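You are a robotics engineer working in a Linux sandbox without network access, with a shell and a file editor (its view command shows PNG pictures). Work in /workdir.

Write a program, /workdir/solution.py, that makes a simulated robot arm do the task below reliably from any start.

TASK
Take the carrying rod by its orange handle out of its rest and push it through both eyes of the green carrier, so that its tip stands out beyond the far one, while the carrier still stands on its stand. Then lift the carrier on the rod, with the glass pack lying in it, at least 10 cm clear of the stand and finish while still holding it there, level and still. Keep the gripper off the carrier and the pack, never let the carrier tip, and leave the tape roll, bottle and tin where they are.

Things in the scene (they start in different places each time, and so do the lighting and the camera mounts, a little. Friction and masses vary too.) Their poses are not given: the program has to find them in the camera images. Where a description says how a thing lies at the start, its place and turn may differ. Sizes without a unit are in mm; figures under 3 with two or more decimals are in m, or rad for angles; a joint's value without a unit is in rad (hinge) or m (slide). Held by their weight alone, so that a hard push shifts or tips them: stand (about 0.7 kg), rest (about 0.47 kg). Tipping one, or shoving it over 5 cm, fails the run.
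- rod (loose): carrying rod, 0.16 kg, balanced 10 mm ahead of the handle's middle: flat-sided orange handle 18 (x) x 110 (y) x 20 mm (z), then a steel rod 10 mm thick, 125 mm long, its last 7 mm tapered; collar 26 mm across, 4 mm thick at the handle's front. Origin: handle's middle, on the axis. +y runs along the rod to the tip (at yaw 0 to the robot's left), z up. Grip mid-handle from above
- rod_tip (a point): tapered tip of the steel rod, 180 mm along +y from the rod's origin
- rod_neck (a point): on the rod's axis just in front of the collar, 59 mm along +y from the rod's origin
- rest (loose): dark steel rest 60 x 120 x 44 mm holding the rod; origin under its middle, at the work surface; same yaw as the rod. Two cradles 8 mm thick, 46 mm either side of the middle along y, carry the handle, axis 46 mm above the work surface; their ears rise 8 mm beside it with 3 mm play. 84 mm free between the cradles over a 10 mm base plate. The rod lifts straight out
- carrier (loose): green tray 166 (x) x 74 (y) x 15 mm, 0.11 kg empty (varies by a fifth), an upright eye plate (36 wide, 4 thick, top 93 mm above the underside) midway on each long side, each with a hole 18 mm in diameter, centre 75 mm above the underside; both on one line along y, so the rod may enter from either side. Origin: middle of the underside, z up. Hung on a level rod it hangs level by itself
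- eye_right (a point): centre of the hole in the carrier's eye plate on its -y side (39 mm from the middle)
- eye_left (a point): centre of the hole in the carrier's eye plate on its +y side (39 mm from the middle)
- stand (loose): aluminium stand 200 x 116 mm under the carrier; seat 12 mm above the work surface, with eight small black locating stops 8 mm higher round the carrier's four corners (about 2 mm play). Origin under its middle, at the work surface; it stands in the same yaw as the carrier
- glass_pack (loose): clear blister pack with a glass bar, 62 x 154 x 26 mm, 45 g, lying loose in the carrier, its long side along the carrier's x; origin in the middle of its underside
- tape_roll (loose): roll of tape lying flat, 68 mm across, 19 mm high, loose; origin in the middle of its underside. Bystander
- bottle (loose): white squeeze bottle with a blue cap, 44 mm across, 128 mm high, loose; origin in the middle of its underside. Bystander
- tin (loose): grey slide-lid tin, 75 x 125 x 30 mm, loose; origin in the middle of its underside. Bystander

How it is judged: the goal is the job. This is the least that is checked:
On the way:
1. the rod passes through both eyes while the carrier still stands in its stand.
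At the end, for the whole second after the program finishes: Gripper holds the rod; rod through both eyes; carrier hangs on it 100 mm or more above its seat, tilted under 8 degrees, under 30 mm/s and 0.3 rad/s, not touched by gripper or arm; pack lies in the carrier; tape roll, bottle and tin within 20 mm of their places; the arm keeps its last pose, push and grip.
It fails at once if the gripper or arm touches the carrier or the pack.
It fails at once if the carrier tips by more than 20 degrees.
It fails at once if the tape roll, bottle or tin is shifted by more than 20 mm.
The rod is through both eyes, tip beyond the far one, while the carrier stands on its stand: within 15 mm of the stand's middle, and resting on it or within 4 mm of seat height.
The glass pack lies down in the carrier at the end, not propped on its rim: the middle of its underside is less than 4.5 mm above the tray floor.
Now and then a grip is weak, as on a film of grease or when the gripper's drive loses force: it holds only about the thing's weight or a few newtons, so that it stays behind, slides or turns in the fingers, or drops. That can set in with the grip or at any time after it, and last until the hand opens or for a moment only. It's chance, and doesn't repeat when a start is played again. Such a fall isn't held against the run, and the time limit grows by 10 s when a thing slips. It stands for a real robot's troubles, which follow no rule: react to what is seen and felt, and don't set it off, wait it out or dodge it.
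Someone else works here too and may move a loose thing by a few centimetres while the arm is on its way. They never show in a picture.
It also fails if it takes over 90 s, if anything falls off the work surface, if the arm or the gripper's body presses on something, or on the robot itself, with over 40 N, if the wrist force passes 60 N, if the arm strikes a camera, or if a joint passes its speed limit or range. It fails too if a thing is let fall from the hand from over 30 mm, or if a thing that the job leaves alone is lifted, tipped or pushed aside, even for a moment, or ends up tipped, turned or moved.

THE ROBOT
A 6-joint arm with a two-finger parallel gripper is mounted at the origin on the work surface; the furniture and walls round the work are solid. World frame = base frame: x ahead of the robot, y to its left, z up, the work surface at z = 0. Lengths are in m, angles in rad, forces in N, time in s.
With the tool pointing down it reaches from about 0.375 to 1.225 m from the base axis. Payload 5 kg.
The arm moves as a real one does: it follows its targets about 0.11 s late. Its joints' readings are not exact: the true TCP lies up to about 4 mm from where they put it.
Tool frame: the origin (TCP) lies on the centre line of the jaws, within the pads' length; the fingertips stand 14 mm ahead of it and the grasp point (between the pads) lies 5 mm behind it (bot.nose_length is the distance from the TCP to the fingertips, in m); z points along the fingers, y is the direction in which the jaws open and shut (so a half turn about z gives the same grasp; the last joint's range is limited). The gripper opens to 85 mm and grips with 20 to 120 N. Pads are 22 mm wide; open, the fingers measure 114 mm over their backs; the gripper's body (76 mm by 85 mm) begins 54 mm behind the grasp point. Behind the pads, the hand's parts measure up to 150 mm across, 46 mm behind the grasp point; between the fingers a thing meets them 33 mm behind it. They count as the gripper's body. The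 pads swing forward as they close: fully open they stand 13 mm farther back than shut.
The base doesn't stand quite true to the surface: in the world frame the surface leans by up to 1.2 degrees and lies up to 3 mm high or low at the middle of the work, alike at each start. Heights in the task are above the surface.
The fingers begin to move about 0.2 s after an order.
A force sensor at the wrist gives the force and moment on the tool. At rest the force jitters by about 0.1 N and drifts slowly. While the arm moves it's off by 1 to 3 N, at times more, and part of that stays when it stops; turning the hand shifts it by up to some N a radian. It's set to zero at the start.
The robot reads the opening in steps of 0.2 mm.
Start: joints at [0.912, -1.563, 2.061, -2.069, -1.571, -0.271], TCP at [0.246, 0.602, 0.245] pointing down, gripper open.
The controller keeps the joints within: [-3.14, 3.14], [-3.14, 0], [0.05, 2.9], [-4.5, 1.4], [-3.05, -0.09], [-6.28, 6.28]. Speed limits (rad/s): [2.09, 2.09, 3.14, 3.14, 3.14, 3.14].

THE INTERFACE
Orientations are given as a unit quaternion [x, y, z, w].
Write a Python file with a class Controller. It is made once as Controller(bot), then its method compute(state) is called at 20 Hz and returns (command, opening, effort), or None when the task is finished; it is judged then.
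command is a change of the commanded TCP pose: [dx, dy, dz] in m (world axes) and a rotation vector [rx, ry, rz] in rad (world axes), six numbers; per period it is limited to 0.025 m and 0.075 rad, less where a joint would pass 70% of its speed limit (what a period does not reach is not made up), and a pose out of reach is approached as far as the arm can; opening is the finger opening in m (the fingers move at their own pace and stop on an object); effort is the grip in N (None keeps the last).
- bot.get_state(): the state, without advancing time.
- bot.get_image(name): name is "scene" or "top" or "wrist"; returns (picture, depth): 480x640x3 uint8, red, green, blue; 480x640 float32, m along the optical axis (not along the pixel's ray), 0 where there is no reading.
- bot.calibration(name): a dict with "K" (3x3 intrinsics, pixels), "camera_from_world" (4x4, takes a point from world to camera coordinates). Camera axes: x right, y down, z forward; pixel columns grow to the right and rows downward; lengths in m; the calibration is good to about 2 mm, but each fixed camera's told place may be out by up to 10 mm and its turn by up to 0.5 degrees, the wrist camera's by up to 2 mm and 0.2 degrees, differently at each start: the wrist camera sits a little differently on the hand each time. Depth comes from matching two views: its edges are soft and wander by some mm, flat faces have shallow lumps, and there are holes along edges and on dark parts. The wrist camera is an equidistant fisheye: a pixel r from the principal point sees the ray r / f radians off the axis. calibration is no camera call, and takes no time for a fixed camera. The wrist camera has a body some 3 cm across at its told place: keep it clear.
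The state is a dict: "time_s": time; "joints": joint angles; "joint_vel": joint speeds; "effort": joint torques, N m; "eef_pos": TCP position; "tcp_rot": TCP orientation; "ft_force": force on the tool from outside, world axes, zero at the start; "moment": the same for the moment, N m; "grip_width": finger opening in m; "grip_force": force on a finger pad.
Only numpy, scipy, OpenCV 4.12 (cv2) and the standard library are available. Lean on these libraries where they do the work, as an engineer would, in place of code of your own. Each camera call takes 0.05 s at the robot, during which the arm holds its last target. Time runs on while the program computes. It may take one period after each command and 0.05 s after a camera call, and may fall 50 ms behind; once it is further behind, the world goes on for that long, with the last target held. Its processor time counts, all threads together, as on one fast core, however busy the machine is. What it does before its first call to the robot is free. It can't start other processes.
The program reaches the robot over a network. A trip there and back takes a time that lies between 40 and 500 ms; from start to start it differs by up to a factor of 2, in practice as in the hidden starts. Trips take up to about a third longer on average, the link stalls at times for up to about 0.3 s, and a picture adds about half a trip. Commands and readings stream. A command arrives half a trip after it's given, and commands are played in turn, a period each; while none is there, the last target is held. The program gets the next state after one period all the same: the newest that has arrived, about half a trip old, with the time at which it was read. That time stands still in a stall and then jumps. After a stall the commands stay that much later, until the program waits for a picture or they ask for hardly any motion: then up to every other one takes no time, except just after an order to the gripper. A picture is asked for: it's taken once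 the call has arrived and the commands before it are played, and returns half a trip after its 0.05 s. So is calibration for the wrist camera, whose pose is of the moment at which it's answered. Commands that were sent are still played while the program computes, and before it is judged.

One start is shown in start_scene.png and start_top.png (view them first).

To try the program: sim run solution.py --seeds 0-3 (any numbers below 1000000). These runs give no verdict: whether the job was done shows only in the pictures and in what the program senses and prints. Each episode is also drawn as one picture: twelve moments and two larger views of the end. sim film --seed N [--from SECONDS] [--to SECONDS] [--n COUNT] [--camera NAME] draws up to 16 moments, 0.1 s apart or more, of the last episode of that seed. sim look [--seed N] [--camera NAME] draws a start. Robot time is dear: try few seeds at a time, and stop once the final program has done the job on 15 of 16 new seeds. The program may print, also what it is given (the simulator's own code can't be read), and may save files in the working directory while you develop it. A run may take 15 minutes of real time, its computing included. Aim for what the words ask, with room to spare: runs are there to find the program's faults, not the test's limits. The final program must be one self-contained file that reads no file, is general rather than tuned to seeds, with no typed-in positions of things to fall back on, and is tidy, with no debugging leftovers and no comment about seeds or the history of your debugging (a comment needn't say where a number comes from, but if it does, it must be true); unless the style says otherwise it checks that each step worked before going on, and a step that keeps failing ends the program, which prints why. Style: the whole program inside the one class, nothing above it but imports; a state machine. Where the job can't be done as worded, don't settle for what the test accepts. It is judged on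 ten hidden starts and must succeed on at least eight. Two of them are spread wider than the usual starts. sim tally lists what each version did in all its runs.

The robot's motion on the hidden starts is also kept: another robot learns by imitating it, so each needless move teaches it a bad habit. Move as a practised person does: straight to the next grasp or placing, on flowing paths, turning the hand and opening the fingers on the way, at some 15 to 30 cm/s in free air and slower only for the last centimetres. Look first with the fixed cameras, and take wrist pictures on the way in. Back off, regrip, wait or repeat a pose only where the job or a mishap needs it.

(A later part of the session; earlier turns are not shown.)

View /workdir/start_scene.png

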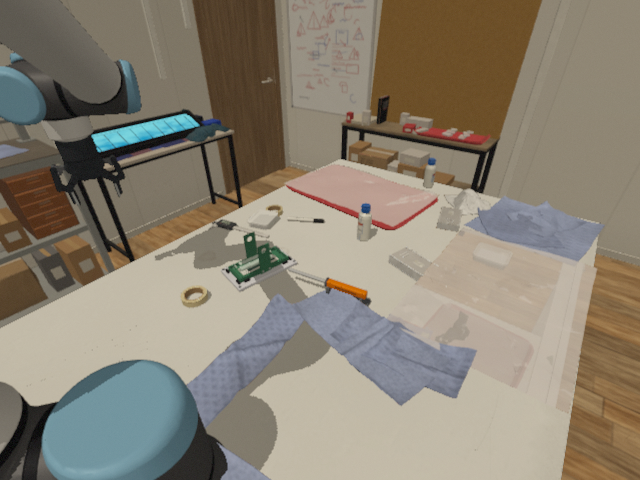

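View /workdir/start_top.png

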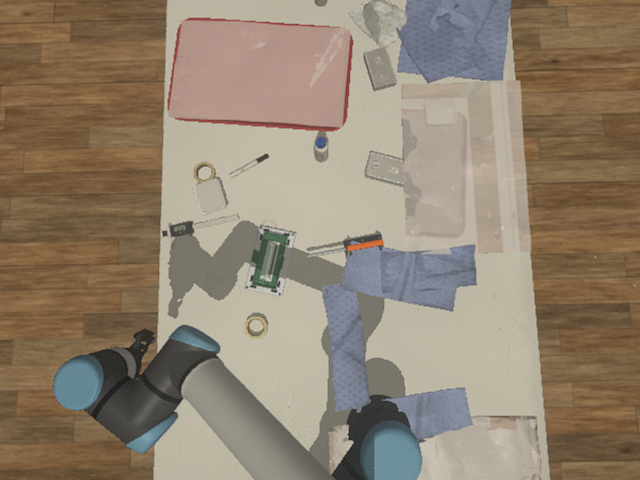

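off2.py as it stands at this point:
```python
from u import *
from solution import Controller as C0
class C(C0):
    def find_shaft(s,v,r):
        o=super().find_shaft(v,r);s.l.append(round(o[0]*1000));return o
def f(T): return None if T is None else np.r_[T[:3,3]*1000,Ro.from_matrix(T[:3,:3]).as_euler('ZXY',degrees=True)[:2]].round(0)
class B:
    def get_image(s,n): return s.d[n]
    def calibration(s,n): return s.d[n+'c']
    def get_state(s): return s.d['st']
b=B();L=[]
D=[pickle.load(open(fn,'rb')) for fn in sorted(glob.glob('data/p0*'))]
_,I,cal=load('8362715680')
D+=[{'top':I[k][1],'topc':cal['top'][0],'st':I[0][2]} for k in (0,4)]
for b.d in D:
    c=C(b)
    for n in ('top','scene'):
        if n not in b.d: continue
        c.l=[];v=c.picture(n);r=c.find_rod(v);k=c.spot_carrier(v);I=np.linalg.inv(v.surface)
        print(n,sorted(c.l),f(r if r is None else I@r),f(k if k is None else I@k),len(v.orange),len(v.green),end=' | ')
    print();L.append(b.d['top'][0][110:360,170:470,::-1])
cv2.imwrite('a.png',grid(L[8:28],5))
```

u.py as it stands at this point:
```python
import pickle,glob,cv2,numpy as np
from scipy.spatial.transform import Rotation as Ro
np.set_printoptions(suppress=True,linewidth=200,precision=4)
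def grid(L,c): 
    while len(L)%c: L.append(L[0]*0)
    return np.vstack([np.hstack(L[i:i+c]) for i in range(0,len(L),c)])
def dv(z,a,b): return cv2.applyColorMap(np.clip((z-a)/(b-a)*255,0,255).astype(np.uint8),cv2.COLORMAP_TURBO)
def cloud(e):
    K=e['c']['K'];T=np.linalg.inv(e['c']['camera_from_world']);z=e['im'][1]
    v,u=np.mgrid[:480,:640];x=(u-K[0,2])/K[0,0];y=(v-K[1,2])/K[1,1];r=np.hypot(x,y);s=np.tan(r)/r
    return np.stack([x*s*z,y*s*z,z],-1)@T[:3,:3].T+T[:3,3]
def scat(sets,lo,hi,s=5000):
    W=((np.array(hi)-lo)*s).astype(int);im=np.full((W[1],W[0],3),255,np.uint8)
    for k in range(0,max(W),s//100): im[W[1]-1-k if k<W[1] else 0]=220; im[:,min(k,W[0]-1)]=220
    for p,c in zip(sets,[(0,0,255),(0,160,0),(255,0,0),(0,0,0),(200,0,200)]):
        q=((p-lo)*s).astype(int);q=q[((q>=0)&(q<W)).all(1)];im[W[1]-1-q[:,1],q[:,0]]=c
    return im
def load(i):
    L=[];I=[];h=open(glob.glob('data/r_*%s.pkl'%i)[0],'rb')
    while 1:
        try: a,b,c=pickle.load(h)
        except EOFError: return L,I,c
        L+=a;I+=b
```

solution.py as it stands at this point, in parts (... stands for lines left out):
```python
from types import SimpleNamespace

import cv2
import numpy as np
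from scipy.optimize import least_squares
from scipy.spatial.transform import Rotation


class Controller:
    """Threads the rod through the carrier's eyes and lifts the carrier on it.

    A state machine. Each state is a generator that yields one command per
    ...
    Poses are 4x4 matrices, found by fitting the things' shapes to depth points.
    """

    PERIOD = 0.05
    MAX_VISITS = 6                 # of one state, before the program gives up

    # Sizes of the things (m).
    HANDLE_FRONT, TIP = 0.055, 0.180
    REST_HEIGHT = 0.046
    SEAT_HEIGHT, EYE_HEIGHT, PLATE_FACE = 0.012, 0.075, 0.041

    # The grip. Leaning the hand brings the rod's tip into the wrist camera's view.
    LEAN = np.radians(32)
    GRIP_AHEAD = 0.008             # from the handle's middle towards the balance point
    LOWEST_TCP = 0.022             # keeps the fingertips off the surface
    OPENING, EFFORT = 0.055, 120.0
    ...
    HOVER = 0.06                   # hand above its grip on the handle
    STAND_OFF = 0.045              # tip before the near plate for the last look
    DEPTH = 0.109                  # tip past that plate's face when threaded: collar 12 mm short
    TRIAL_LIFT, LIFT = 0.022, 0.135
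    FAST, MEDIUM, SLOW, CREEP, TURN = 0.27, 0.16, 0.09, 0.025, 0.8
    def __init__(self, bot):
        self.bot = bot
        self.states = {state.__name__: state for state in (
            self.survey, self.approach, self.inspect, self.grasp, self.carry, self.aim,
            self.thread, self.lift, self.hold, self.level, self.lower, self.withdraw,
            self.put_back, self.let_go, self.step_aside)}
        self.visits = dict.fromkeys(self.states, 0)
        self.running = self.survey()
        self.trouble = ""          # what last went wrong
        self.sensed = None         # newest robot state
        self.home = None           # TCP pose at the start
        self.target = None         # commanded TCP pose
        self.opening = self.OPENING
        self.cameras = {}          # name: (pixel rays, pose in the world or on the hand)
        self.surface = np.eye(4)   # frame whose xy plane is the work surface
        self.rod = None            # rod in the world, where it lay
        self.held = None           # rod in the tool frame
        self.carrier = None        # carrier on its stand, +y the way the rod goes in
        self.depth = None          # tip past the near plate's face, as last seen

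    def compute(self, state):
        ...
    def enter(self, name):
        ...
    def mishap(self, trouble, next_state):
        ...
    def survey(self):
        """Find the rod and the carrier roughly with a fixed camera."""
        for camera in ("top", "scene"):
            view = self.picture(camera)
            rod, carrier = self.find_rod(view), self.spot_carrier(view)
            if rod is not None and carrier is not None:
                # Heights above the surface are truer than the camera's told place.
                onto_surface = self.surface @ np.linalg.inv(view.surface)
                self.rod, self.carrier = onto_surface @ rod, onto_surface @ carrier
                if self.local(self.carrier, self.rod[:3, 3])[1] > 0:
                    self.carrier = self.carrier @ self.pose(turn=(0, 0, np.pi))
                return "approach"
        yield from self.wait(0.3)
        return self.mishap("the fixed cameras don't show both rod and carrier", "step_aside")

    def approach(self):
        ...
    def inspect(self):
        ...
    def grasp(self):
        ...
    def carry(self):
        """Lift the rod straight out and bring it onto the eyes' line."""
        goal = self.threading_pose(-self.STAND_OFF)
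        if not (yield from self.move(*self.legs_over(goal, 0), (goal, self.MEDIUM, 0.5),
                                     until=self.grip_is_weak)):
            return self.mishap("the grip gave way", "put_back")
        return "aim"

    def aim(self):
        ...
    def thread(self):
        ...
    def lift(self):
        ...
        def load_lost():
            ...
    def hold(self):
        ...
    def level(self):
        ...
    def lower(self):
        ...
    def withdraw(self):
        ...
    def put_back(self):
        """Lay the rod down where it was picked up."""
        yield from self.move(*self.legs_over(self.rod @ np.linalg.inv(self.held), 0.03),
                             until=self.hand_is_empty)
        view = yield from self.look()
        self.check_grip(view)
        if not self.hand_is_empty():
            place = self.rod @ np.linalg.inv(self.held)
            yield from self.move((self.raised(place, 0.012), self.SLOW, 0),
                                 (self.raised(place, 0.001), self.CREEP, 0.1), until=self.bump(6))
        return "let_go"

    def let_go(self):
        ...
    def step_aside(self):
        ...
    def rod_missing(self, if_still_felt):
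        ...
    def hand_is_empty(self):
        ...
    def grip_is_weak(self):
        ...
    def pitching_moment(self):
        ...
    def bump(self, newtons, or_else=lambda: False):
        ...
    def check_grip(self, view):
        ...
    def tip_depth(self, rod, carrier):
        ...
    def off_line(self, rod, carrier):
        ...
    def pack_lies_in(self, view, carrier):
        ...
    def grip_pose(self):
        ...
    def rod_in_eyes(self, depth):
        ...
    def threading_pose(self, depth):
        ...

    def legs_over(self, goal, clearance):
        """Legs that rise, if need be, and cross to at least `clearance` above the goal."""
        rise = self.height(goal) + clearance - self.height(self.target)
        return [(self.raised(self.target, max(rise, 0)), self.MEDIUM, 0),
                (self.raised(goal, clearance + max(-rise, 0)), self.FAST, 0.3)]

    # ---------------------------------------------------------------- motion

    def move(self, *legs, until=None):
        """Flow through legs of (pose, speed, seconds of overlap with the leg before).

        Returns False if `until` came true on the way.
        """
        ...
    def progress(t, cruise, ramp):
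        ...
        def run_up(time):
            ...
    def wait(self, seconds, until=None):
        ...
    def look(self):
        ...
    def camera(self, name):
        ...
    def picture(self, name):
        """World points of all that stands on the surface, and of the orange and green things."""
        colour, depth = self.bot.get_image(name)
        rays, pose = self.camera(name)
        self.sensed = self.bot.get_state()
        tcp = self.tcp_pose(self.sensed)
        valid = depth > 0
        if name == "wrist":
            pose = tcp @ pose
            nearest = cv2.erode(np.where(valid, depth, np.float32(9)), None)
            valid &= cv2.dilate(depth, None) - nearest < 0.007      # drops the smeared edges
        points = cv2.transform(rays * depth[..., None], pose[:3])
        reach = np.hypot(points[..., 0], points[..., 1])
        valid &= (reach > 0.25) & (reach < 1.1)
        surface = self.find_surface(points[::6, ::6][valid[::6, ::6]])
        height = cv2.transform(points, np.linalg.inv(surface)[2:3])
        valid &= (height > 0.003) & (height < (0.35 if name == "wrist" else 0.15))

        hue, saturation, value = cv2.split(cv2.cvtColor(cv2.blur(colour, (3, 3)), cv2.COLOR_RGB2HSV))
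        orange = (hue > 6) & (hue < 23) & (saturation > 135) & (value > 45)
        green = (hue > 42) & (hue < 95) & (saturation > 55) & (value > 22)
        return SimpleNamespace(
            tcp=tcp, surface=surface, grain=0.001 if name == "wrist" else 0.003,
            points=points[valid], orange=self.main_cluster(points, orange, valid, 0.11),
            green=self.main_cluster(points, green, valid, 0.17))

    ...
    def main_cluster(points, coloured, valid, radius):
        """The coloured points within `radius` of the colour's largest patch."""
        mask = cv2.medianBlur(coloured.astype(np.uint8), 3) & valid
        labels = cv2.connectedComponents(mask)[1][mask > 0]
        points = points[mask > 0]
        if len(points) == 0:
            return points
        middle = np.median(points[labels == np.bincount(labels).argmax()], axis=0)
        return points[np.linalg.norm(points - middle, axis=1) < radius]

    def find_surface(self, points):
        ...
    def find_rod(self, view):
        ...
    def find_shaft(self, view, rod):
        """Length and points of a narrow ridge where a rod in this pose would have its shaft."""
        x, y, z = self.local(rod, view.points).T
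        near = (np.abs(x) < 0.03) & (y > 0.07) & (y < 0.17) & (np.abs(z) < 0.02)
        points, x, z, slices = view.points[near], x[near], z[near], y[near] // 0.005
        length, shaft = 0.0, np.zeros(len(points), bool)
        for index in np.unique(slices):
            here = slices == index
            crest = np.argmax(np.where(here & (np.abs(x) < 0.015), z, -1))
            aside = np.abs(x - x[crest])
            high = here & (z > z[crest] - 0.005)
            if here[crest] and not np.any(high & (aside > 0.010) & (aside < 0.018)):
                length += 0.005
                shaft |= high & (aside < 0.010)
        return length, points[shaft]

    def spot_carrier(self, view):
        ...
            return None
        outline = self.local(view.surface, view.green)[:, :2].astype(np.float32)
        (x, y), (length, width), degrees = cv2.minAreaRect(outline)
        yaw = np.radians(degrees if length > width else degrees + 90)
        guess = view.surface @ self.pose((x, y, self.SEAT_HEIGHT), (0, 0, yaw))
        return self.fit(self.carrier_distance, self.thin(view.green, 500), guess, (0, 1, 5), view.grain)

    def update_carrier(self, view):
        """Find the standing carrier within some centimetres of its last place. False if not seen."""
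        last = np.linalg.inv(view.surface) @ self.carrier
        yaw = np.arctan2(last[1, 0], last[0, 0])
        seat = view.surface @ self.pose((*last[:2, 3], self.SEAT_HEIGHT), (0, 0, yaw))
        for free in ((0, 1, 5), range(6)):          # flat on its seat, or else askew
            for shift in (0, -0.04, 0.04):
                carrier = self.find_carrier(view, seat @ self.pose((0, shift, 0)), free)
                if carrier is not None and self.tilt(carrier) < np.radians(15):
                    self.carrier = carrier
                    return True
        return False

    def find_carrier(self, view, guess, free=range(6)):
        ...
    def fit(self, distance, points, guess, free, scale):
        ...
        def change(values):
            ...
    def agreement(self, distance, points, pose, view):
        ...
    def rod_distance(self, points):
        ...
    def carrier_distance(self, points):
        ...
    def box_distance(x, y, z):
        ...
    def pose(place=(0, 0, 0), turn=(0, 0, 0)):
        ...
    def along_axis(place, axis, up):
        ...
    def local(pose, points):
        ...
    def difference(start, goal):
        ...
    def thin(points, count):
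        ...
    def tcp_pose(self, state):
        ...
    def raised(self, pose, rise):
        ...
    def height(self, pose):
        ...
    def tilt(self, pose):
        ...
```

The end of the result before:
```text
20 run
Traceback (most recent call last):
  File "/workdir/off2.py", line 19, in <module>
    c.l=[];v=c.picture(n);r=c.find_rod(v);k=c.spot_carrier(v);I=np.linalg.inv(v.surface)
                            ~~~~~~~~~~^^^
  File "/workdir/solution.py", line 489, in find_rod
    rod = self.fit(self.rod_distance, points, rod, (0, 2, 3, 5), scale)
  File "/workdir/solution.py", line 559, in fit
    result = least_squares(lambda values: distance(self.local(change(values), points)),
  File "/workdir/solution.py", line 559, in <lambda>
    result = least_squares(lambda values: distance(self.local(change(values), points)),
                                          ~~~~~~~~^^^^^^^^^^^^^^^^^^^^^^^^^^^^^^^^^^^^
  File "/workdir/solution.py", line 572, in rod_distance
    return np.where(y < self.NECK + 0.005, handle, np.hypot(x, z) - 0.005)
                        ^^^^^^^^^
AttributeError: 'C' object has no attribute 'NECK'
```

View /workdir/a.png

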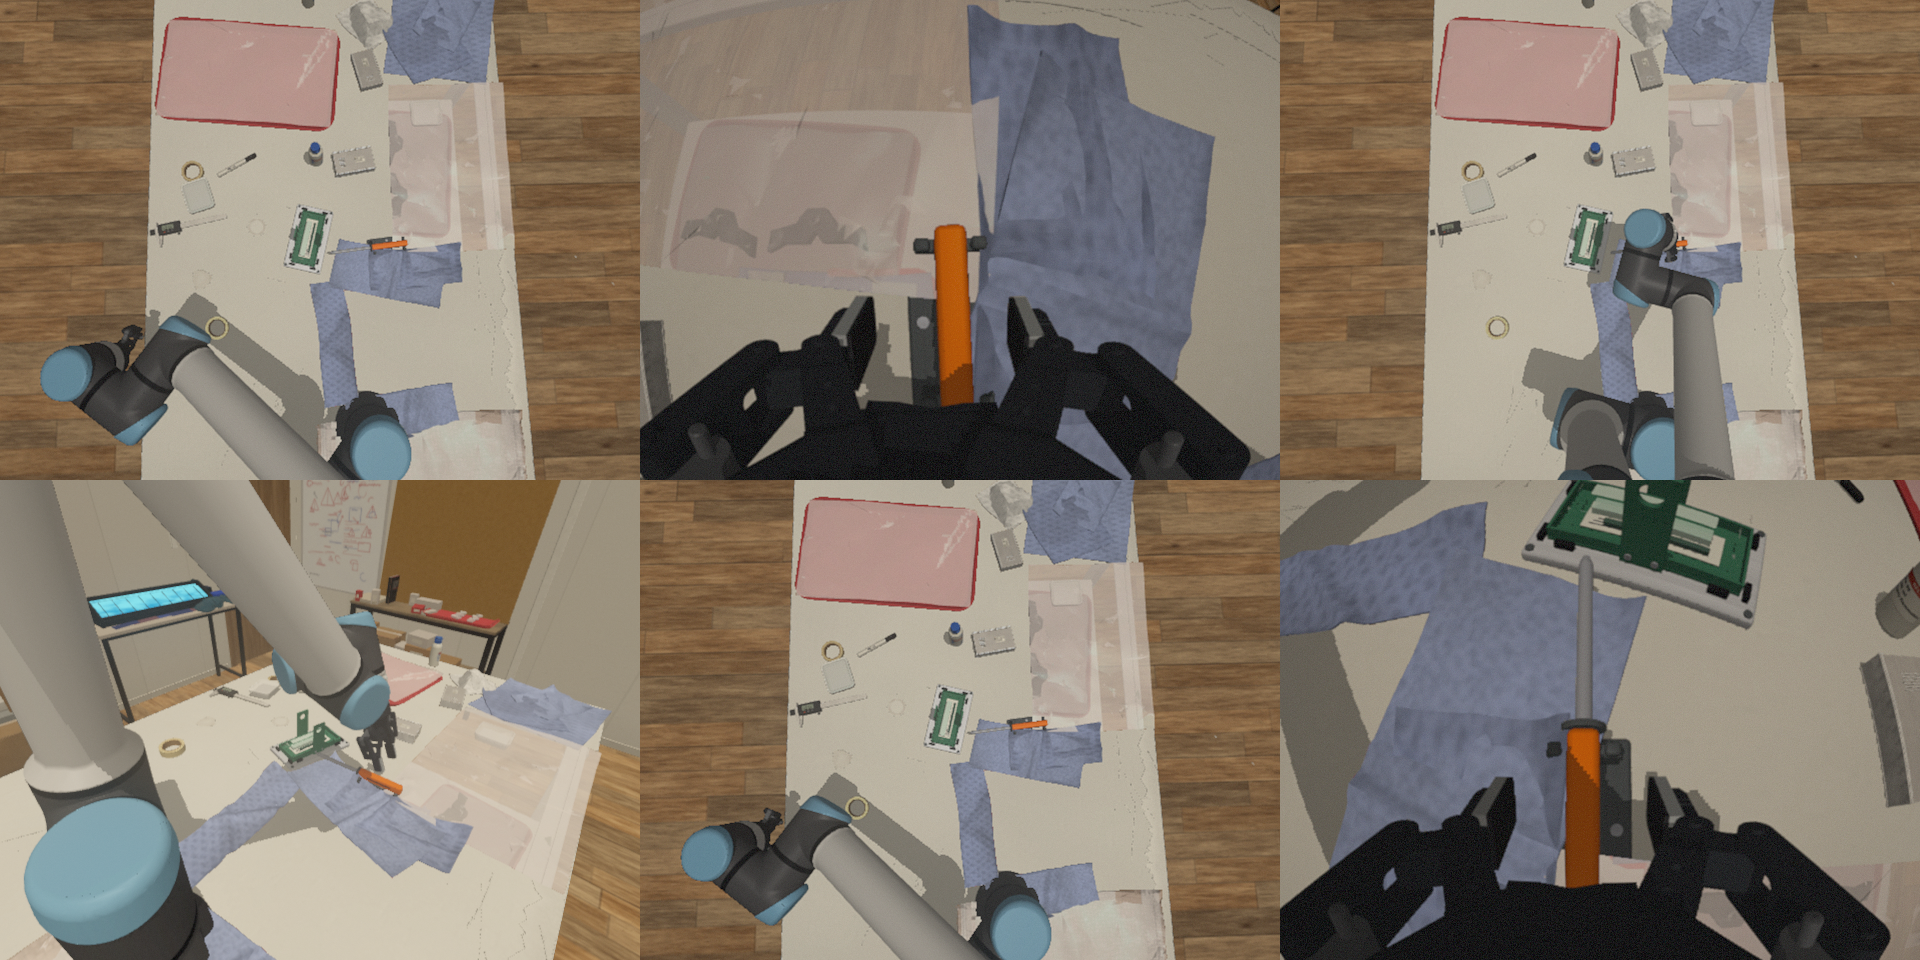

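```bash
cd /workdir; sed -i 's/HANDLE_FRONT, TIP = 0.055, 0.180/HANDLE_FRONT, NECK, TIP = 0.055, 0.059, 0.180/' solution.py; python3 off2.py
```

View /workdir/a.png

```text
top [5, 100] [492.  -3.  46.  -4.  -0.] [543. 339.  12.  18.   0.] 202 837 | scene [0, 95] [508. -14.  45.  -2.  -1.] [556. 327.  12.  19.   0.] 401 647 | 
top [0, 100] [668.   2.  47.   9.  -2.] [588. 278.  12.   3.   0.] 247 780 | scene [0, 80] [669.  15.  44.  11.  -1.] [588. 288.  12.   4.   0.] 316 568 | 
top [0, 100] [650.  55.  45.  12.  -0.] [532. 299.  12. 164.   0.] 244 791 | scene [0, 95] [642.  63.  45.  11.  -1.] [522. 304.  12. 165.   0.] 301 754 | 
top [0, 100] [666.   2.  45.  14.  -0.] [534. 266.  12. 162.   0.] 246 801 | scene [0, 85] [662.  -5.  45.  16.  -2.] None 226 100 | 
top [10, 100] [637. -26.  46. -17.  -2.] [578. 244.  12. 164.   0.] 238 854 | scene [0, 100] [640. -25.  46. -19.  -2.] None 214 169 | 
top [5, 100] [668. -47.  47.  -5.  -1.] [628. 295.  12. 171.   0.] 223 808 | scene [0, 95] [674. -42.  45.  -6.  -1.] [627. 294.  12. 173.   0.] 340 620 | 
top [5, 100] [552.  86.  46.  16.  -1.] [495. 339.  12. 175.   0.] 146 675 | scene [5, 95] [549.  94.  46.  16.  -1.] [494. 340.  12. 174.   0.] 242 503 | 
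top [5, 100] [483.  22.  45.  -6.  -1.] [467. 327.  12. 169.   0.] 201 864 | scene [0, 100] [479.  22.  45.  -4.  -1.] None 261 136 | 
top [10, 100] [508. -43.  45.  -3.   1.] [484. 251.  12. 168.   0.] 198 805 | scene [0, 100] [514. -51.  46.  -4.  -0.] [484. 242.  12. 168.   0.] 380 817 | 
top [5, 100] [ 573. -155.   45.    4.   -1.] [632. 307.  12. 169.   0.] 184 675 | scene [0, 95] [ 563. -158.   45.    7.   -1.] [620. 300.  12. 170.   0.] 447 672 | 
top [0, 100] [566.  65.  45.  19.   0.] [617. 316.  12.  16.   0.] 252 724 | scene [0, 95] [564.  58.  46.  19.   1.] None 222 0 | 
top [5, 100] [534. -69.  46. -15.   0.] [527. 307.  12. 164.   0.] 150 711 | scene [5, 100] [539. -78.  46. -13.  -1.] [531. 296.  12. 162.   0.] 396 771 | 
top [5, 100] [710.  68.  44.  49.   1.] [598. 290.  12. 174.   0.] 220 787 | scene [0, 75] [722.  84.  44.  49.   0.] [611. 303.  12. 175.   0.] 242 575 | 
top [30, 100] [537.  35.  44. -17.   0.] [581. 300.  12. 175.   0.] 190 496 | scene [45, 100] [554.  38.  45. -16.  -1.] [598. 296.  12. 175.   0.] 317 582 | 
top [25, 100] [555.  54.  44. -31.   1.] [429. 231.  12. 163.   0.] 227 793 | scene [40, 95] [555.  38.  46. -29.  -0.] [429. 222.  12. 163.   0.] 219 277 | 
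top [5, 100] [638.  62.  44.  29.   1.] [545. 349.  12. 165.   0.] 211 544 | scene [5, 100] [620.  56.  45.  30.  -1.] [531. 337.  12. 163.   0.] 314 687 | 
top [5, 100] [ 578. -151.   45.    7.    1.] [531. 180.  12. 169.   0.] 181 646 | scene [0, 100] [ 572. -160.   46.    6.   -1.] [521. 166.  12. 163.   0.] 417 886 | 
top [20, 100] [534. -95.  45.  -1.  -1.] [599. 169.  12.  -0.   0.] 198 761 | scene [0, 95] [538. -92.  46.  -0.  -1.] [603. 170.  12.   1.   0.] 434 727 | 
top [50, 100] [ 508. -145.   45.    4.    0.] [571. 128.  12.   4.   0.] 183 754 | scene [45, 85] [ 507. -144.   45.    6.   -0.] None 271 94 | 
top [0, 90] [601.  -4.  44.  -2.   1.] [639. 255.  12. 165.   0.] 252 726 | scene [5, 100] [602.   4.  44.  -2.   0.] [637. 263.  12. 166.   0.] 291 355 | 
top [10, 100] [ 535. -147.   45.  -21.   -0.] [606. 206.  12.  -0.   0.] 198 742 | scene [5, 100] [ 542. -154.   45.  -19.   -1.] [ 606.  196.   12. -180.    0.] 432 633 | 
top [15, 100] [524. -14.  46. -15.  -2.] [575. 242.  12. 175.   0.] 178 316 | scene [20, 100] [529. -18.  45. -16.  -0.] [576. 229.  12. 175.   0.] 327 657 | 
top [0, 100] [558. -15.  44.  -7.  -0.] [487. 162.  12.   8.   0.] 205 713 | scene [0, 95] [568.  -9.  45.  -9.   1.] [492. 162.  12.  10.   0.] 367 637 | 
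top [20, 100] [634. -63.  46.  -7.  -2.] [456. 369.  12. 173.   0.] 237 857 | scene [0, 100] [633. -54.  45.  -8.   1.] [455. 378.  12. 172.   0.] 351 816 | 
top [5, 100] [661.  28.  45.  12.   0.] [536. 254.  12. 161.   0.] 241 839 | scene [0, 100] [659.  22.  45.  10.  -1.] None 165 151 | 
top [15, 100] [ 628. -122.   46.   -9.    1.] [417. 313.  12. 172.   0.] 218 768 | scene [0, 100] [ 638. -133.   46.   -9.   -1.] [434. 303.  12. 170.   0.] 377 834 | 
top [0, 100] [546.  48.  45.  10.  -0.] [452. 255.  12.   6.   0.] 213 674 | scene [0, 95] [560.  55.  46.   8.  -1.] [467. 258.  12.   3.   0.] 317 839 | 
top [5, 100] [ 630. -187.   47.   -5.   -1.] [502. 346.  12.  -1.   0.] 188 847 | scene [0, 90] [ 617. -193.   44.   -5.   -0.] None 232 27 | 
top [5, 100] [527. -82.  47.   8.   0.] [560. 159.  12. 170.   0.] 185 544 | 
top [5, 100] [525. -83.  46.   6.  -1.] [555. 166.  12. 166.   0.] 185 536 |
```

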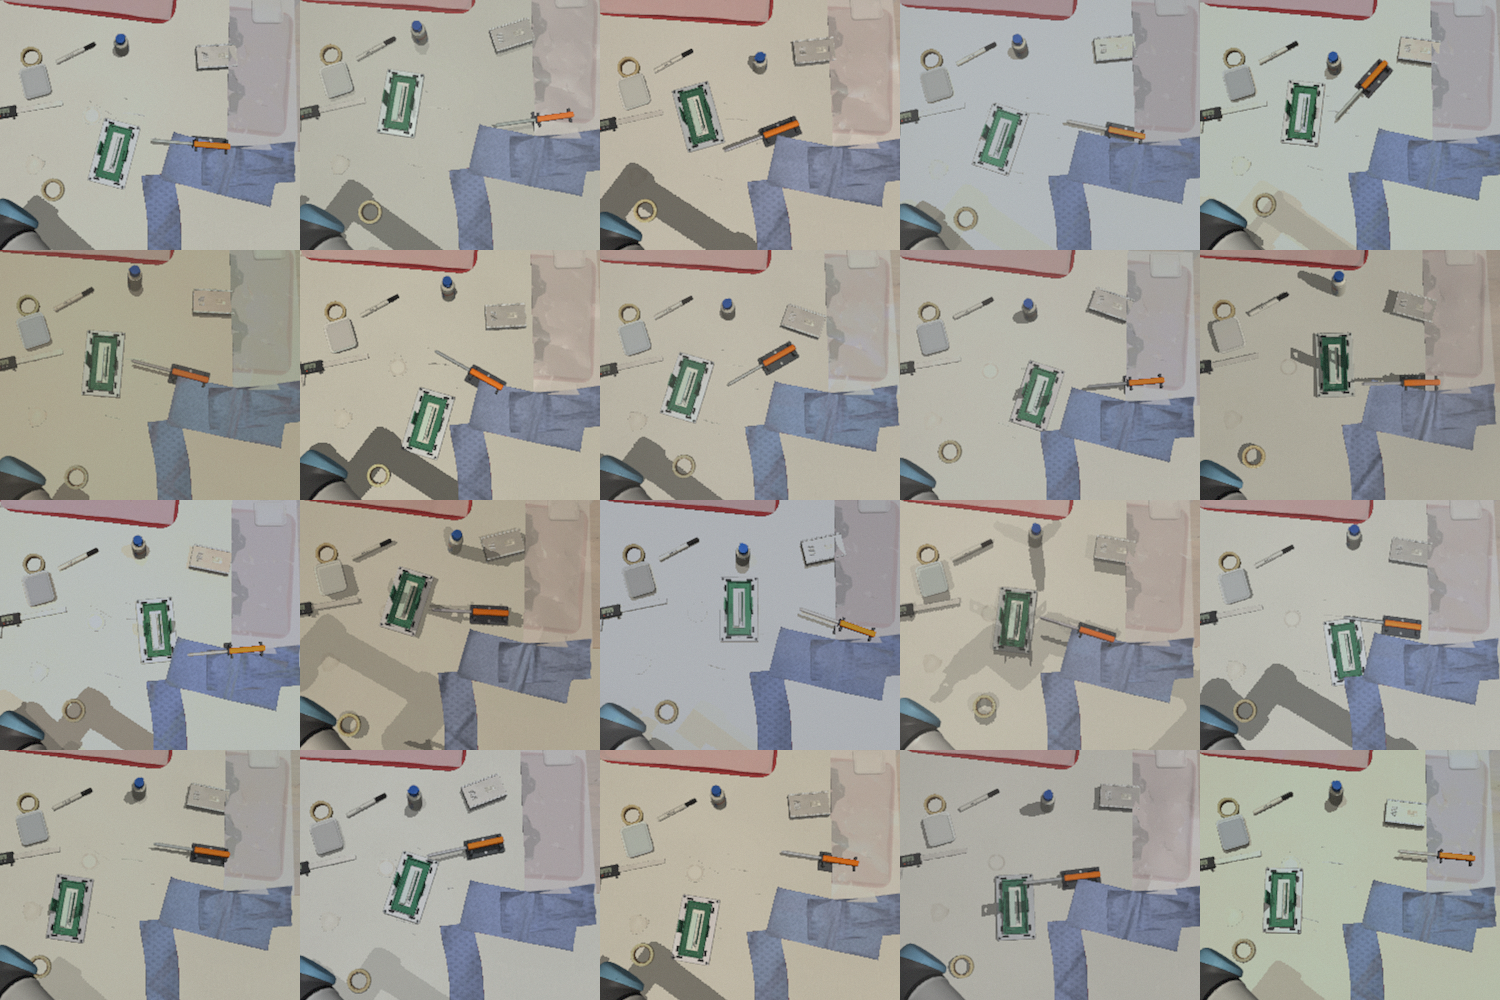

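```bash
cd /workdir; cat > v5.py <<'E'
from u import *
D=[pickle.load(open(fn,'rb')) for fn in sorted(glob.glob('data/p0*'))]
L=[]
for i,n,p in ((10,'scene',(.617,.316)),(27,'scene',(.5,.346)),(3,'scene',(.534,.266)),(21,'top',(.575,.242)),(13,'top',(.581,.3)),(11,'top',(.534,-.069)),(6,'top',(.552,.086)),(18,'top',(.508,-.145))):
    d=D[i];c=d[n+'c'];q=c['K']@(c['camera_from_world']@[*p,.04,1])[:3];u,v=(q[:2]/q[2]).astype(int)
    im=d[n][0][v-40:v+40,u-40:u+40];h=cv2.cvtColor(cv2.blur(im,(3,3)),cv2.COLOR_RGB2HSV)
    m=((h[...,0]>42)&(h[...,0]<95)&(h[...,1]>35)) if p[1]>.2 else (h[...,0]<30)&(h[...,1]>90)
    print(i,n,m.sum(),np.percentile(h[m],[10,50,90],axis=0).T.tolist())
    L.append(cv2.resize(np.vstack([im[...,::-1],dv(h[...,0],0,120),dv(h[...,1],0,200)]),None,fx=3,fy=3,interpolation=0))
cv2.imwrite('a.png',np.hstack(L))
print([np.median(cv2.cvtColor(d['top'][0],cv2.COLOR_RGB2HSV)[320:370,420:500].reshape(-1,3),0).astype(int).tolist() for d in D])
E
python3 v5.py
```

View /workdir/a.png

```text
10 scene 493 [[45.0, 51.0, 59.0], [37.0, 42.0, 48.0], [89.0, 102.0, 123.0]]
27 scene 688 [[45.0, 48.0, 60.0], [39.0, 44.0, 50.0], [91.0, 101.0, 134.0]]
3 scene 729 [[54.0, 58.0, 66.0], [37.0, 42.0, 62.0], [90.0, 96.0, 123.0]]
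21 top 806 [[58.5, 64.0, 68.0], [39.0, 53.0, 72.0], [80.0, 96.0, 112.0]]
13 top 1102 [[46.0, 61.0, 65.0], [38.0, 54.0, 69.0], [82.0, 100.0, 132.0]]
11 top 233 [[12.0, 16.0, 18.0], [107.2, 147.0, 153.0], [128.2, 169.0, 178.0]]
6 top 223 [[12.200000000000003, 15.0, 17.0], [112.0, 150.0, 155.0], [127.0, 161.0, 170.0]]
18 top 210 [[15.0, 18.0, 19.0], [132.5, 191.0, 205.0], [144.0, 179.0, 184.0]]
[[23, 42, 183], [23, 19, 185], [23, 29, 189], [25, 24, 182], [93, 12, 185], [67, 11, 189], [107, 10, 175], [39, 18, 173], [28, 17, 185], [30, 18, 180], [21, 31, 188], [99, 11, 184], [57, 12, 187], [24, 42, 170], [23, 32, 187], [23, 27, 185], [26, 18, 183], [25, 24, 169], [55, 9, 187], [21, 41, 174], [107, 11, 180], [22, 28, 165], [30, 12, 184], [26, 24, 179], [34, 10, 181], [22, 34, 186], [26, 13, 172], [39, 26, 186]]
```

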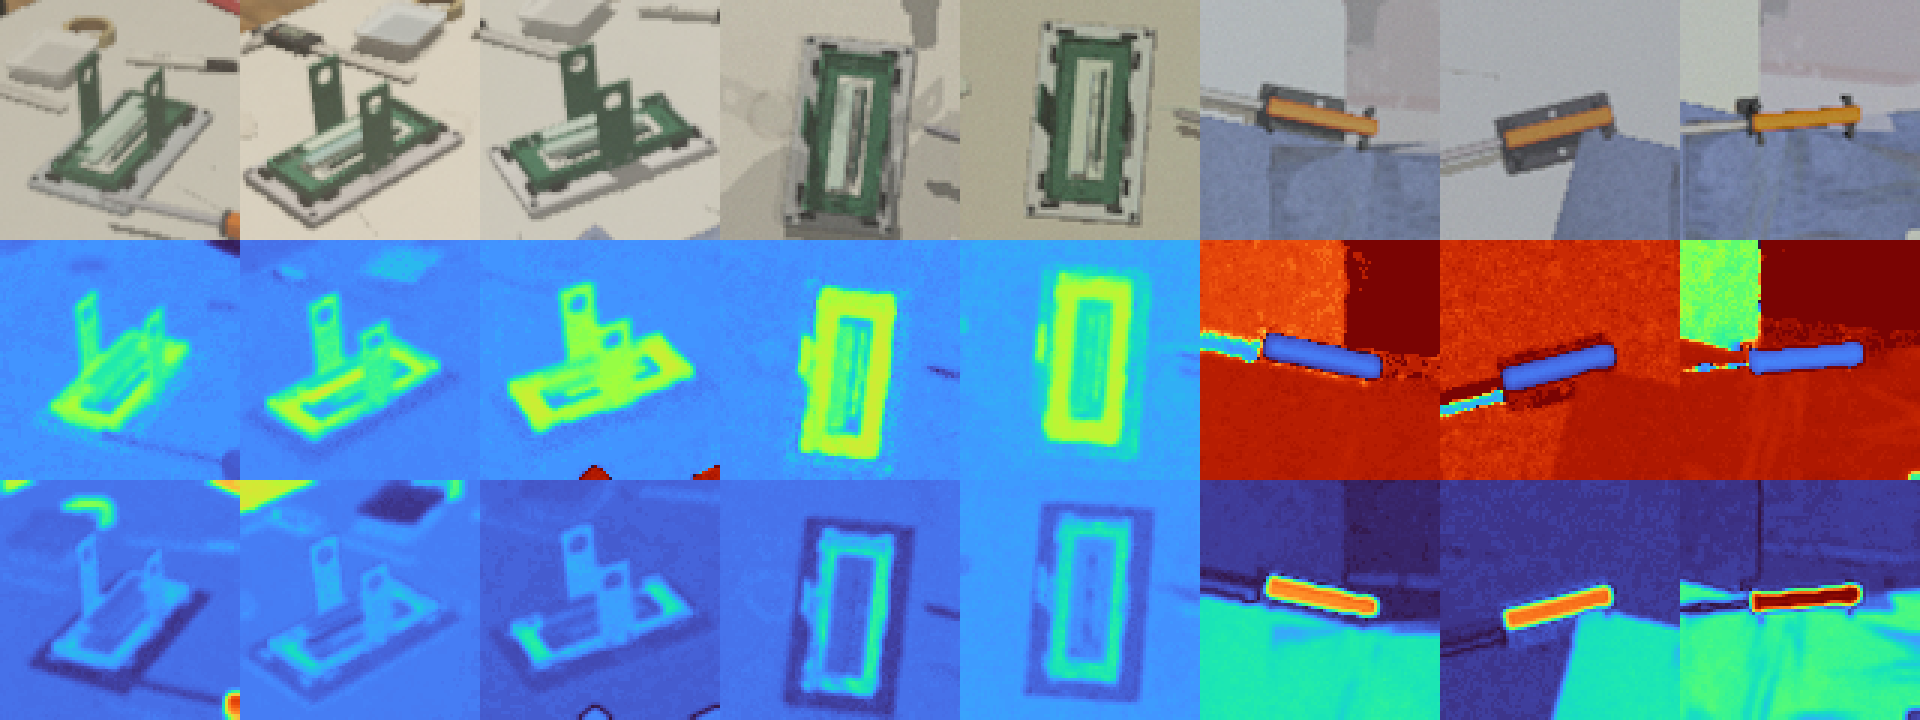

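```bash
cd /workdir; python3 - <<'E'
s=open('solution.py').read()
def between(a,b,new):
    global s
    i=s.index(a);j=s.index(b,i);s=s[:i]+new+s[j:]
def rep(a,b):
    global s
    assert a in s,a
    s=s.replace(a,b)
between('        valid &= (height > 0.003)','        labels = cv2.conn','''        bare = (valid & (np.abs(height) < 0.003))[::6, ::6]
        valid &= (height > 0.003) & (height < (0.35 if name == "wrist" else 0.15))

        # Colours are taken relative to the bare surface, which is made a neutral grey.
        gains = 160 / np.percentile(colour[::6, ::6][bare], 70, axis=0) if bare.any() else np.ones(3)
        balanced = cv2.transform(cv2.blur(colour, (3, 3)), np.diag(gains))
        hue, saturation, value = cv2.split(cv2.cvtColor(balanced, cv2.COLOR_RGB2HSV))
        orange = saturation * (valid & (hue > 5) & (hue < 23) & (value > 45))
        green = saturation * (valid & (hue > 55) & (hue < 95) & (value > 26) & (value < 135))
        return SimpleNamespace(
            tcp=tcp, surface=surface, grain=0.001 if name == "wrist" else 0.003,
            points=points[valid], orange=self.main_cluster(points, orange, 80, 0.65, 0.11),
            green=self.main_cluster(points, green, 28, 0.45, 0.17))

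    @staticmethod
    def main_cluster(points, saturation, least, share, radius):
        """Points within `radius` of the largest patch that has a `share` of the top saturation."""
        saturation = cv2.medianBlur(saturation, 3)
        coloured = np.sort(saturation[saturation > least])
        if len(coloured) < 60:
            return np.empty((0, 3))
        mask = (saturation > max(least, share * coloured[-60])).astype(np.uint8)
''')
rep('''        if len(points) == 0:
            return points
''','')
rep('(y < 0.17) & (np.abs(z) < 0.02)','(y < 0.17) & (np.abs(z) < 0.025)')
rep('''            if here[crest] and not np.any(high & (aside > 0.010) & (aside < 0.018)):''','''            narrow = not np.any(high & (aside > 0.010) & (aside < 0.018))
            if here[crest] and abs(z[crest]) < 0.018 and narrow:''')
rep('from scipy.spatial.transform','from scipy.spatial import cKDTree\nfrom scipy.spatial.transform')
rep('''                return "approach"
''','''                self.note_obstacles(view, carrier, rod)
                return "approach"
''')
rep('''        self.depth = None ''','''        self.obstacles = None      # points of the tall bystanders
        self.depth = None ''')
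rep('''    def update_carrier''','''    def note_obstacles(self, view, carrier, rod):
        """Keep the points of things, carrier and rod aside, that reach up to the carried rod."""
        tall = view.points[self.local(view.surface, view.points)[:, 2] > 0.065]
        off_carrier = np.linalg.norm(self.local(carrier, tall)[:, :2], axis=1) > 0.07
        off_rod = np.linalg.norm(self.local(rod, tall)[:, ::2], axis=1) > 0.03
        self.obstacles = tall[off_carrier & off_rod]

    def update_carrier''')
rep('''    # ---------------------------------------------------------------- motion''','''    def headroom(self, goal):
        """How far above the goal to cross so that rod and hand miss bystanders and eye plates."""
        plates = [(self.carrier @ (x, y, 0.093, 1))[:3] for x in (-0.018, 0.018) for y in (-0.04, 0.04)]
        obstacles = np.vstack([self.obstacles, plates])
        rod = self.target @ self.held
        step = self.difference(rod, goal @ self.held)
        swept = np.array([
            rod[:3, 3] + share * step[:3] + np.outer(
                np.linspace(-0.06, self.TIP, 13), Rotation.from_rotvec(share * step[3:]).apply(rod[:3, 1]))
            for share in np.linspace(0, 1, 25)])[..., :2]
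        in_way = ((cKDTree(swept.reshape(-1, 2)).query(obstacles[:, :2])[0] < 0.025)
                  | (cKDTree(swept[:, :4].reshape(-1, 2)).query(obstacles[:, :2])[0] < 0.075))
        if not in_way.any():
            return 0.0
        return max(obstacles[in_way, 2].max() + 0.035 - goal[2, 3], 0.0)

    # ---------------------------------------------------------------- motion''')
rep('''        if not (yield from self.move(*self.legs_over(goal, 0), (goal, self.MEDIUM, 0.5),
                                     until=self.grip_is_weak)):''','''        legs = self.legs_over(goal, self.headroom(goal))
        if not (yield from self.move(*legs, (goal, self.MEDIUM, 0.4), until=self.grip_is_weak)):''')
rep('''        yield from self.move(*self.legs_over(self.rod @ np.linalg.inv(self.held), 0.03),
                             until=self.hand_is_empty)''','''        place = self.rod @ np.linalg.inv(self.held)
        yield from self.move(*self.legs_over(place, max(self.headroom(place), 0.03)),
                             until=self.hand_is_empty)''')
open('solution.py','w').write(s)
E
python3 off2.py
cat > off3.py <<'E'
from u import *
import sys,time
from solution import Controller as C0
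class C(C0):
    def find_shaft(s,v,r):
        o=super().find_shaft(v,r);s.l.append(round(o[0]*1000));return o
    def agreement(s,*a):
        o=super().agreement(*a);s.l.append(round(float(o),2));return o
def f(T): return None if T is None else np.r_[T[:3,3]*1000,Ro.from_matrix(T[:3,:3]).as_euler('ZXY',degrees=True)[:2]].round(1)
class B:
    def get_image(s,n): return s.e[1]
    def calibration(s,n): s.st=s.cal[n][1]; return s.cal[n][0]
    def get_state(s): st,s.st=s.st,s.e[2]; return st
b=B()
for i in sys.argv[1:] or [x[7:-4] for x in sorted(glob.glob('data/r_*'))]:
    _,I,b.cal=load(i);c=C(b);print(i)
    for b.e in I[:-1]:
        b.st=b.e[2];c.l=[];v=c.picture(b.e[0]);r=c.find_rod(v)
        if b.e[0]!='wrist':
            k=c.spot_carrier(v)
            if k is not None: c.carrier=k if k[1,1]>0 else k@c.pose(turn=(0,0,np.pi))
            continue
        c.surface=v.surface;pk=''
        if v.tcp[2,3]>.2:
            k=c.find_carrier(v,r@np.linalg.inv(c.rod_in_eyes(c.DEPTH)))
            if k is not None: x,y,z=c.local(k,v.points).T;m=(abs(x)<.075)&(abs(y)<.03)&(z>.008)&(z<.055);pk=(int(m.sum()),round(np.percentile(z[m],95)*1000,1))
        else: k=c.carrier if c.update_carrier(v) else None
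        print('  ',f(r),f(k),c.l,len(v.orange),len(v.green),*pk)
        if pk: break
E
python3 off3.py
```

```text
top [5, 100] [492.  -3.  46.  -4.  -0.] [543. 339.  12.  19.   0.] 198 919 | scene [0, 100] [508. -16.  45.  -2.  -1.] [556. 327.  12.  19.   0.] 343 663 | 
top [0, 100] [668.   2.  47.   9.  -2.] [586. 279.  12.   3.   0.] 241 819 | scene [0, 85] [669.  14.  44.  10.  -1.] [588. 288.  12.   5.   0.] 274 629 | 
top [0, 100] [650.  55.  46.  12.  -0.] [531. 299.  12. 163.   0.] 221 847 | scene [0, 80] [643.  60.  46.  10.   1.] [522. 305.  12. 165.   0.] 250 809 | 
top [0, 100] [666.   2.  45.  16.  -1.] [535. 266.  12. 160.   0.] 230 860 | scene [0, 85] [661.  -3.  45.  16.  -2.] [528. 261.  12. 161.   0.] 270 797 | 
top [10, 100] [637. -26.  46. -17.  -2.] [578. 244.  12. 162.   0.] 242 852 | scene [0, 95] [640. -25.  46. -19.  -2.] [577. 243.  12. 164.   0.] 243 705 | 
top [10, 100] [668. -47.  47.  -5.  -1.] [628. 295.  12. 171.   0.] 218 809 | scene [0, 95] [674. -43.  45.  -6.  -1.] [627. 294.  12. 173.   0.] 297 624 | 
top [5, 100] [549.  88.  45.  18.  -2.] [493. 336.  12. 175.   0.] 205 824 | scene [5, 95] [549.  96.  46.  16.  -1.] [495. 341.  12. 175.   0.] 280 798 | 
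top [5, 95] [483.  22.  45.  -6.  -1.] [467. 327.  12. 170.   0.] 201 891 | scene [0, 100] [479.  23.  45.  -4.  -1.] [461. 328.  12. 169.   0.] 268 715 | 
top [10, 95] [508. -43.  45.  -3.   1.] [484. 250.  12. 166.   0.] 198 837 | scene [0, 100] [514. -53.  46.  -4.  -0.] [484. 242.  12. 168.   0.] 345 847 | 
top [0, 100] [ 574. -153.   45.    5.   -0.] [633. 307.  12. 170.   0.] 197 867 | scene [0, 95] [ 563. -160.   45.    7.   -1.] [620. 300.  12. 170.   0.] 399 693 | 
top [0, 100] [566.  65.  45.  19.   0.] [617. 317.  12.  16.   0.] 243 822 | scene [0, 95] [564.  58.  45.  19.   1.] [614. 312.  12.  16.   0.] 288 340 | 
top [10, 100] [537. -68.  46. -14.  -0.] [529. 306.  12. 162.   0.] 231 846 | scene [5, 100] [539. -80.  46. -13.  -1.] [532. 296.  12. 162.   0.] 353 777 | 
top [5, 100] [710.  68.  44.  49.   1.] [598. 290.  12. 174.   0.] 221 774 | scene [5, 65] [724.  81.  45.  49.   0.] [611. 303.  12. 175.   0.] 202 590 | 
top [25, 100] [538.  36.  44. -17.   0.] [586. 294.  12. 174.   0.] 203 865 | scene [50, 95] [554.  37.  46. -16.  -1.] [597. 296.  12. 175.   0.] 273 660 | 
top [25, 100] [555.  54.  44. -31.   1.] [427. 232.  12. 162.   0.] 217 857 | scene [40, 95] [555.  38.  46. -29.  -0.] [428. 219.  12. 163.   0.] 222 974 | 
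top [5, 100] [638.  62.  44.  29.   1.] [548. 345.  12. 162.   0.] 213 842 | scene [5, 80] [620.  55.  45.  30.  -1.] [531. 337.  12. 163.   0.] 274 748 | 
top [5, 100] [ 578. -151.   45.    8.    1.] [532. 180.  12. 164.   0.] 183 831 | scene [0, 100] [ 572. -161.   46.    6.   -0.] [522. 166.  12. 163.   0.] 373 922 | 
top [0, 45] [534. -95.  45.  -2.  -1.] [ 599.  166.   12. -180.    0.] 211 822 | scene [0, 95] [538. -92.  46.  -0.  -1.] [603. 170.  12.   1.   0.] 390 776 | 
top [55, 100] [ 508. -145.   45.    4.    0.] [571. 129.  12.   4.   0.] 187 778 | scene [45, 90] [ 507. -142.   46.    6.   -0.] [566. 131.  12.   7.   0.] 353 446 | 
top [0, 100] [602.  -4.  44.  -2.   0.] [639. 255.  12. 165.   0.] 221 839 | scene [0, 100] [602.   4.  44.  -1.   0.] [637. 263.  12. 166.   0.] 277 704 | 
top [10, 100] [ 535. -148.   45.  -21.   -0.] [604. 206.  12.   0.   0.] 205 795 | scene [5, 100] [ 542. -155.   45.  -19.   -1.] [605. 199.  12.   1.   0.] 403 646 | 
top [5, 100] [526. -15.  46. -17.   0.] [571. 237.  12. 175.   0.] 191 846 | scene [20, 100] [528. -18.  45. -16.  -0.] [576. 229.  12. 174.   0.] 296 710 | 
top [5, 100] [559. -15.  44.  -7.  -0.] [487. 159.  12.   8.   0.] 223 799 | scene [0, 95] [568. -12.  46.  -8.  -1.] [493. 162.  12.  10.   0.] 329 689 | 
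top [10, 95] [634. -64.  46.  -7.  -2.] [456. 369.  12. 173.   0.] 226 908 | scene [0, 100] [633. -54.  45.  -8.   2.] [455. 378.  12. 172.   0.] 314 901 | 
top [5, 100] [661.  28.  45.  12.  -0.] [536. 254.  12. 161.   0.] 243 838 | scene [0, 100] [659.  22.  45.  10.  -1.] [537. 250.  12. 162.   0.] 231 777 | 
top [5, 100] [ 628. -123.   46.   -9.    1.] [419. 313.  12. 172.   0.] 204 852 | scene [0, 100] [ 638. -134.   46.   -9.   -1.] [434. 303.  12. 170.   0.] 330 943 | 
top [0, 100] [546.  48.  45.  10.  -0.] [451. 254.  12.   4.   0.] 211 833 | scene [0, 95] [561.  54.  46.   8.  -1.] [466. 258.  12.   4.   0.] 281 861 | 
top [5, 100] [ 631. -186.   46.   -5.   -1.] [502. 346.  12.  -1.   0.] 191 852 | scene [0, 95] [ 617. -191.   44.   -5.   -0.] [485. 340.  12.  -0.   0.] 266 622 | 
top [5, 100] [527. -82.  47.   8.   0.] [557. 161.  12. 166.   0.] 186 815 | 
top [5, 100] [525. -83.  46.   6.  -1.] [557. 162.  12. 166.   0.] 183 796 | 
8196193473
   [644.4  54.3  44.7  10.1  -0.5] [527.7 299.5   7.8 -16.6  -0.4] [100, 0, 1.0, 0.94] 4863 5405
   [452.3  44.3  84.4 -16.7  -0.4] [526.2 299.9   8.4 -16.3  -0.4] [0, 100, 1.0, 0.93] 9032 5529
   [461.5  82.6  84.9 -16.4  -0.4] [526.  299.9   8.1 -16.7  -0.4] [0, 100, 0.99, 0.95] 9044 7457
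   [493.3 193.1  83.8 -16.7  -0.4] [525.1 299.4   7.2 -16.3  -0.5] [0, 80, 0.99, 0.94] 8997 17869
   [492.5 194.5 218.7 -16.7  -0.6] [525.2 299.9 138.6 -16.3  -1. ] [0, 85, 0.99, 0.96] 9022 16048 3852 29.8
8196230792
   [499.6 -14.4  46.2  -2.   -0.5] [548.4 325.3   9.3  18.2  -0.6] [0, 100, 1.0, 0.93] 4218 2254
   [630.6  71.9  87.2  18.2  -0.6] [549.4 325.    8.8  18.1  -0.6] [100, 0, 1.0, 0.93] 8864 5788
   [619.8 109.5  86.   18.1  -0.6] [549.3 325.    8.6  18.1  -0.6] [100, 0, 1.0, 0.96] 8840 8077
   [584.2 219.5  84.7  18.4  -0.6] [549.5 325.1   8.   18.2  -0.6] [75, 0, 1.0, 0.95] 8901 16240
   [583.6 221.  219.5  18.4  -0.7] [548.9 325.6 139.2  18.   -1.1] [80, 0, 1.0, 0.97] 8900 15590 3869 29.8
8196258433
   [667.   12.6  47.6  10.2  -0.6] [587.6 285.2  10.6   3.5  -0.6] [100, 0, 1.0, 0.94] 5324 4724
   [604.5  20.   87.9   3.6  -0.5] [587.2 285.   10.7   3.5  -0.6] [100, 0, 1.0, 0.91] 8773 5808
   [601.1  58.7  87.8   3.6  -0.5] [587.4 285.2  10.5   3.5  -0.6] [100, 0, 0.99, 0.94] 8862 8136
   [593.4 173.5  86.4   3.3  -0.5] [586.8 285.1   9.8   3.4  -0.6] [65, 0, 1.0, 0.94] 8843 18110
   [593.1 174.9 221.4   3.4  -0.7] [586.9 285.7 141.1   3.4  -1. ] [80, 0, 0.99, 0.97] 8842 16729 3766 29.8
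8196264668
   [662.1   2.9  47.5  15.5  -0.5] [531.6 265.5  10.8 -19.5  -0.4] [100, 0, 1.0, 0.93] 5184 4126
   [443.6  14.7  87.6 -19.5  -0.5] [529.1 266.1  11.2 -19.1  -0.4] [0, 100, 1.0, 0.91] 8940 5649
   [454.3  52.   87.7 -19.   -0.4] [528.4 266.9  11.  -19.   -0.4] [0, 100, 1.0, 0.95] 8912 7966
   [491.4 161.5  86.7 -19.   -0.4] [528.3 266.6  10.1 -19.1  -0.5] [0, 70, 1.0, 0.95] 8927 18056
   [491.1 163.  221.5 -19.   -0.6] [526.8 267.6 141.9 -19.1  -1. ] [0, 75, 0.99, 0.95] 8884 16459 3838 29.8
8339864405
   [644.3 -23.6  46.2 -18.9  -0.5] [585.1 244.5   8.9 -16.7  -0.5] [0, 100, 1.0, 0.97] 4929 7170
   [509.  -10.4  86.  -16.7  -0.5] [584.2 245.8   9.4 -16.7  -0.5] [0, 100, 1.0, 0.98] 8539 5068
   [551.5 139.3  85.2 -16.7  -0.5] [583.8 245.7   8.5 -16.5  -0.5] [0, 70, 0.99, 0.94] 8596 16444
   [551.2 140.8 219.2 -16.4  -0.7] [582.3 246.6 139.  -16.5  -1.1] [0, 85, 1.0, 0.96] 8582 15649 3793 29.8
8339975845
   [481.1  25.3  45.5  -4.3  -0.6] [463.7 330.8   7.8 -10.9  -0.5] [0, 100, 1.0, 0.93] 5126 2958
   [413.2  70.1  85.5 -10.8  -0.5] [463.9 331.    8.2 -11.   -0.5] [0, 100, 1.0, 0.95] 8892 5175
   [441.6 221.8  84.3 -11.2  -0.6] [463.2 330.1   7.3 -10.8  -0.6] [0, 75, 1.0, 0.95] 8919 17518
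   [441.7 223.8 218.3 -10.5  -0.8] [461.8 331.2 137.7 -10.8  -1. ] [0, 75, 1.0, 0.96] 8880 15987 3899 29.8
8340034183
   [546.   94.   45.5  15.4  -0.5] [494.8 341.2   8.7  -4.9  -0.5] [100, 0, 1.0, 0.93] 5387 5934
   [548.2  93.9  46.2  15.6  -0.6] [494.7 341.    9.3  -4.9  -0.5] [100, 0, 0.99, 0.94] 3260 6435
   [473.2  76.8  86.4  -4.9  -0.5] [494.3 341.    9.4  -4.9  -0.5] [0, 100, 0.99, 0.94] 8993 5505
   [484.  230.2  85.3  -4.9  -0.5] [493.9 340.5   8.5  -4.7  -0.6] [0, 75, 0.99, 0.95] 8968 18128
   [483.5 231.6 219.3  -4.8  -0.7] [492.9 341.3 138.8  -4.8  -1. ] [0, 75, 0.99, 0.96] 8989 16485 3753 29.8
8340062665
   [671.4 -41.1  46.6  -6.5  -0.4] [629.1 300.2   9.1  -9.   -0.4] [0, 100, 0.99, 0.95] 4958 837
   [588.2  37.9  86.4  -9.2  -0.4] [628.6 300.4   9.2  -8.6  -0.4] [0, 100, 1.0, 0.96] 8586 5549
   [611.6 190.1  85.   -8.5  -0.5] [628.3 299.8   8.1  -8.5  -0.5] [0, 70, 1.0, 0.98] 8569 17973
   [610.9 191.5 218.9  -8.5  -0.7] [628.3 300.2 138.4  -8.6  -1. ] [0, 75, 1.0, 0.97] 8541 16327 3858 30.0
8360716332
   [616.8 -22.8  46.5  18.9  -0.6] None [100, 0, 1.0] 5031 0
   [477.2 174.9  87.1  11.3   0.1] [424.5 439.7   6.8  11.4  -0.6] [100, 0, 0.99, 0.99] 8939 4888
   [446.3 330.5  82.8  11.5  -0.5] [423.7 438.7   5.7  11.7  -0.6] [80, 0, 0.99, 0.97] 8920 17793
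   [445.2 331.7 216.7  11.6  -0.8] [423.4 439.4 136.1  11.6  -1.3] [75, 0, 0.99, 0.98] 8873 16207 3795 29.9
8361691320
   [502.4  94.7  45.6   7.3  -0.4] [649.4 210.5  11.6  11.2  -0.4] [100, 0, 1.0, 0.95] 4784 8137
   [702.2 -50.   88.2  11.3  -0.4] [651.  209.9  12.4  10.9  -0.4] [100, 0, 0.99, 0.96] 8821 3032
   [671.6 100.6  88.1  10.9  -0.4] [650.4 210.3  11.3  11.   -0.4] [75, 0, 1.0, 0.93] 8846 9587
   [671.5 101.8 221.9  11.3  -0.6] [650.6 210.6 141.8  11.1  -1. ] [75, 0, 1.0, 0.93] 8855 9077 3751 29.9
8362715680
   None None [0, 0] 5134 0
   [525.  -84.   46.    6.   -0.5] [556.2 159.8  10.1 -14.   -0.4] [100, 0, 0.99, 0.98] 4725 8445
   [490.9 -98.2  86.9 -14.1  -0.4] [555.6 160.4  10.5 -13.8  -0.4] [0, 100, 1.0, 0.92] 8818 5850
   [528.6  52.   86.2 -13.7  -0.4] [555.5 160.2   9.5 -13.8  -0.4] [0, 70, 1.0, 0.95] 8808 18361
   [527.4  53.4 220.  -13.9  -0.6] [554.5 160.8 140.  -13.8  -0.9] [0, 80, 1.0, 0.96] 8767 16907 3918 29.8
8376626861
   [554.5  24.7  44.8   8.2  -0.5] [403.8 203.8   8.  -18.8  -0.3] [100, 0, 1.0, 0.92] 4714 7734
   [318.8 -48.4  84.4 -18.8  -0.4] [402.9 203.5   9.4 -19.1  -0.3] [0, 100, 1.0, 0.93] 8876 4984
   [365.   97.8  85.  -19.2  -0.3] [401.8 203.7   8.3 -19.   -0.4] [0, 70, 0.99, 0.95] 8882 17780
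   [363.2  99.4 218.8 -19.   -0.6] [399.8 204.7 138.9 -18.8  -0.9] [0, 70, 1.0, 0.95] 8824 16752 3788 29.7
```

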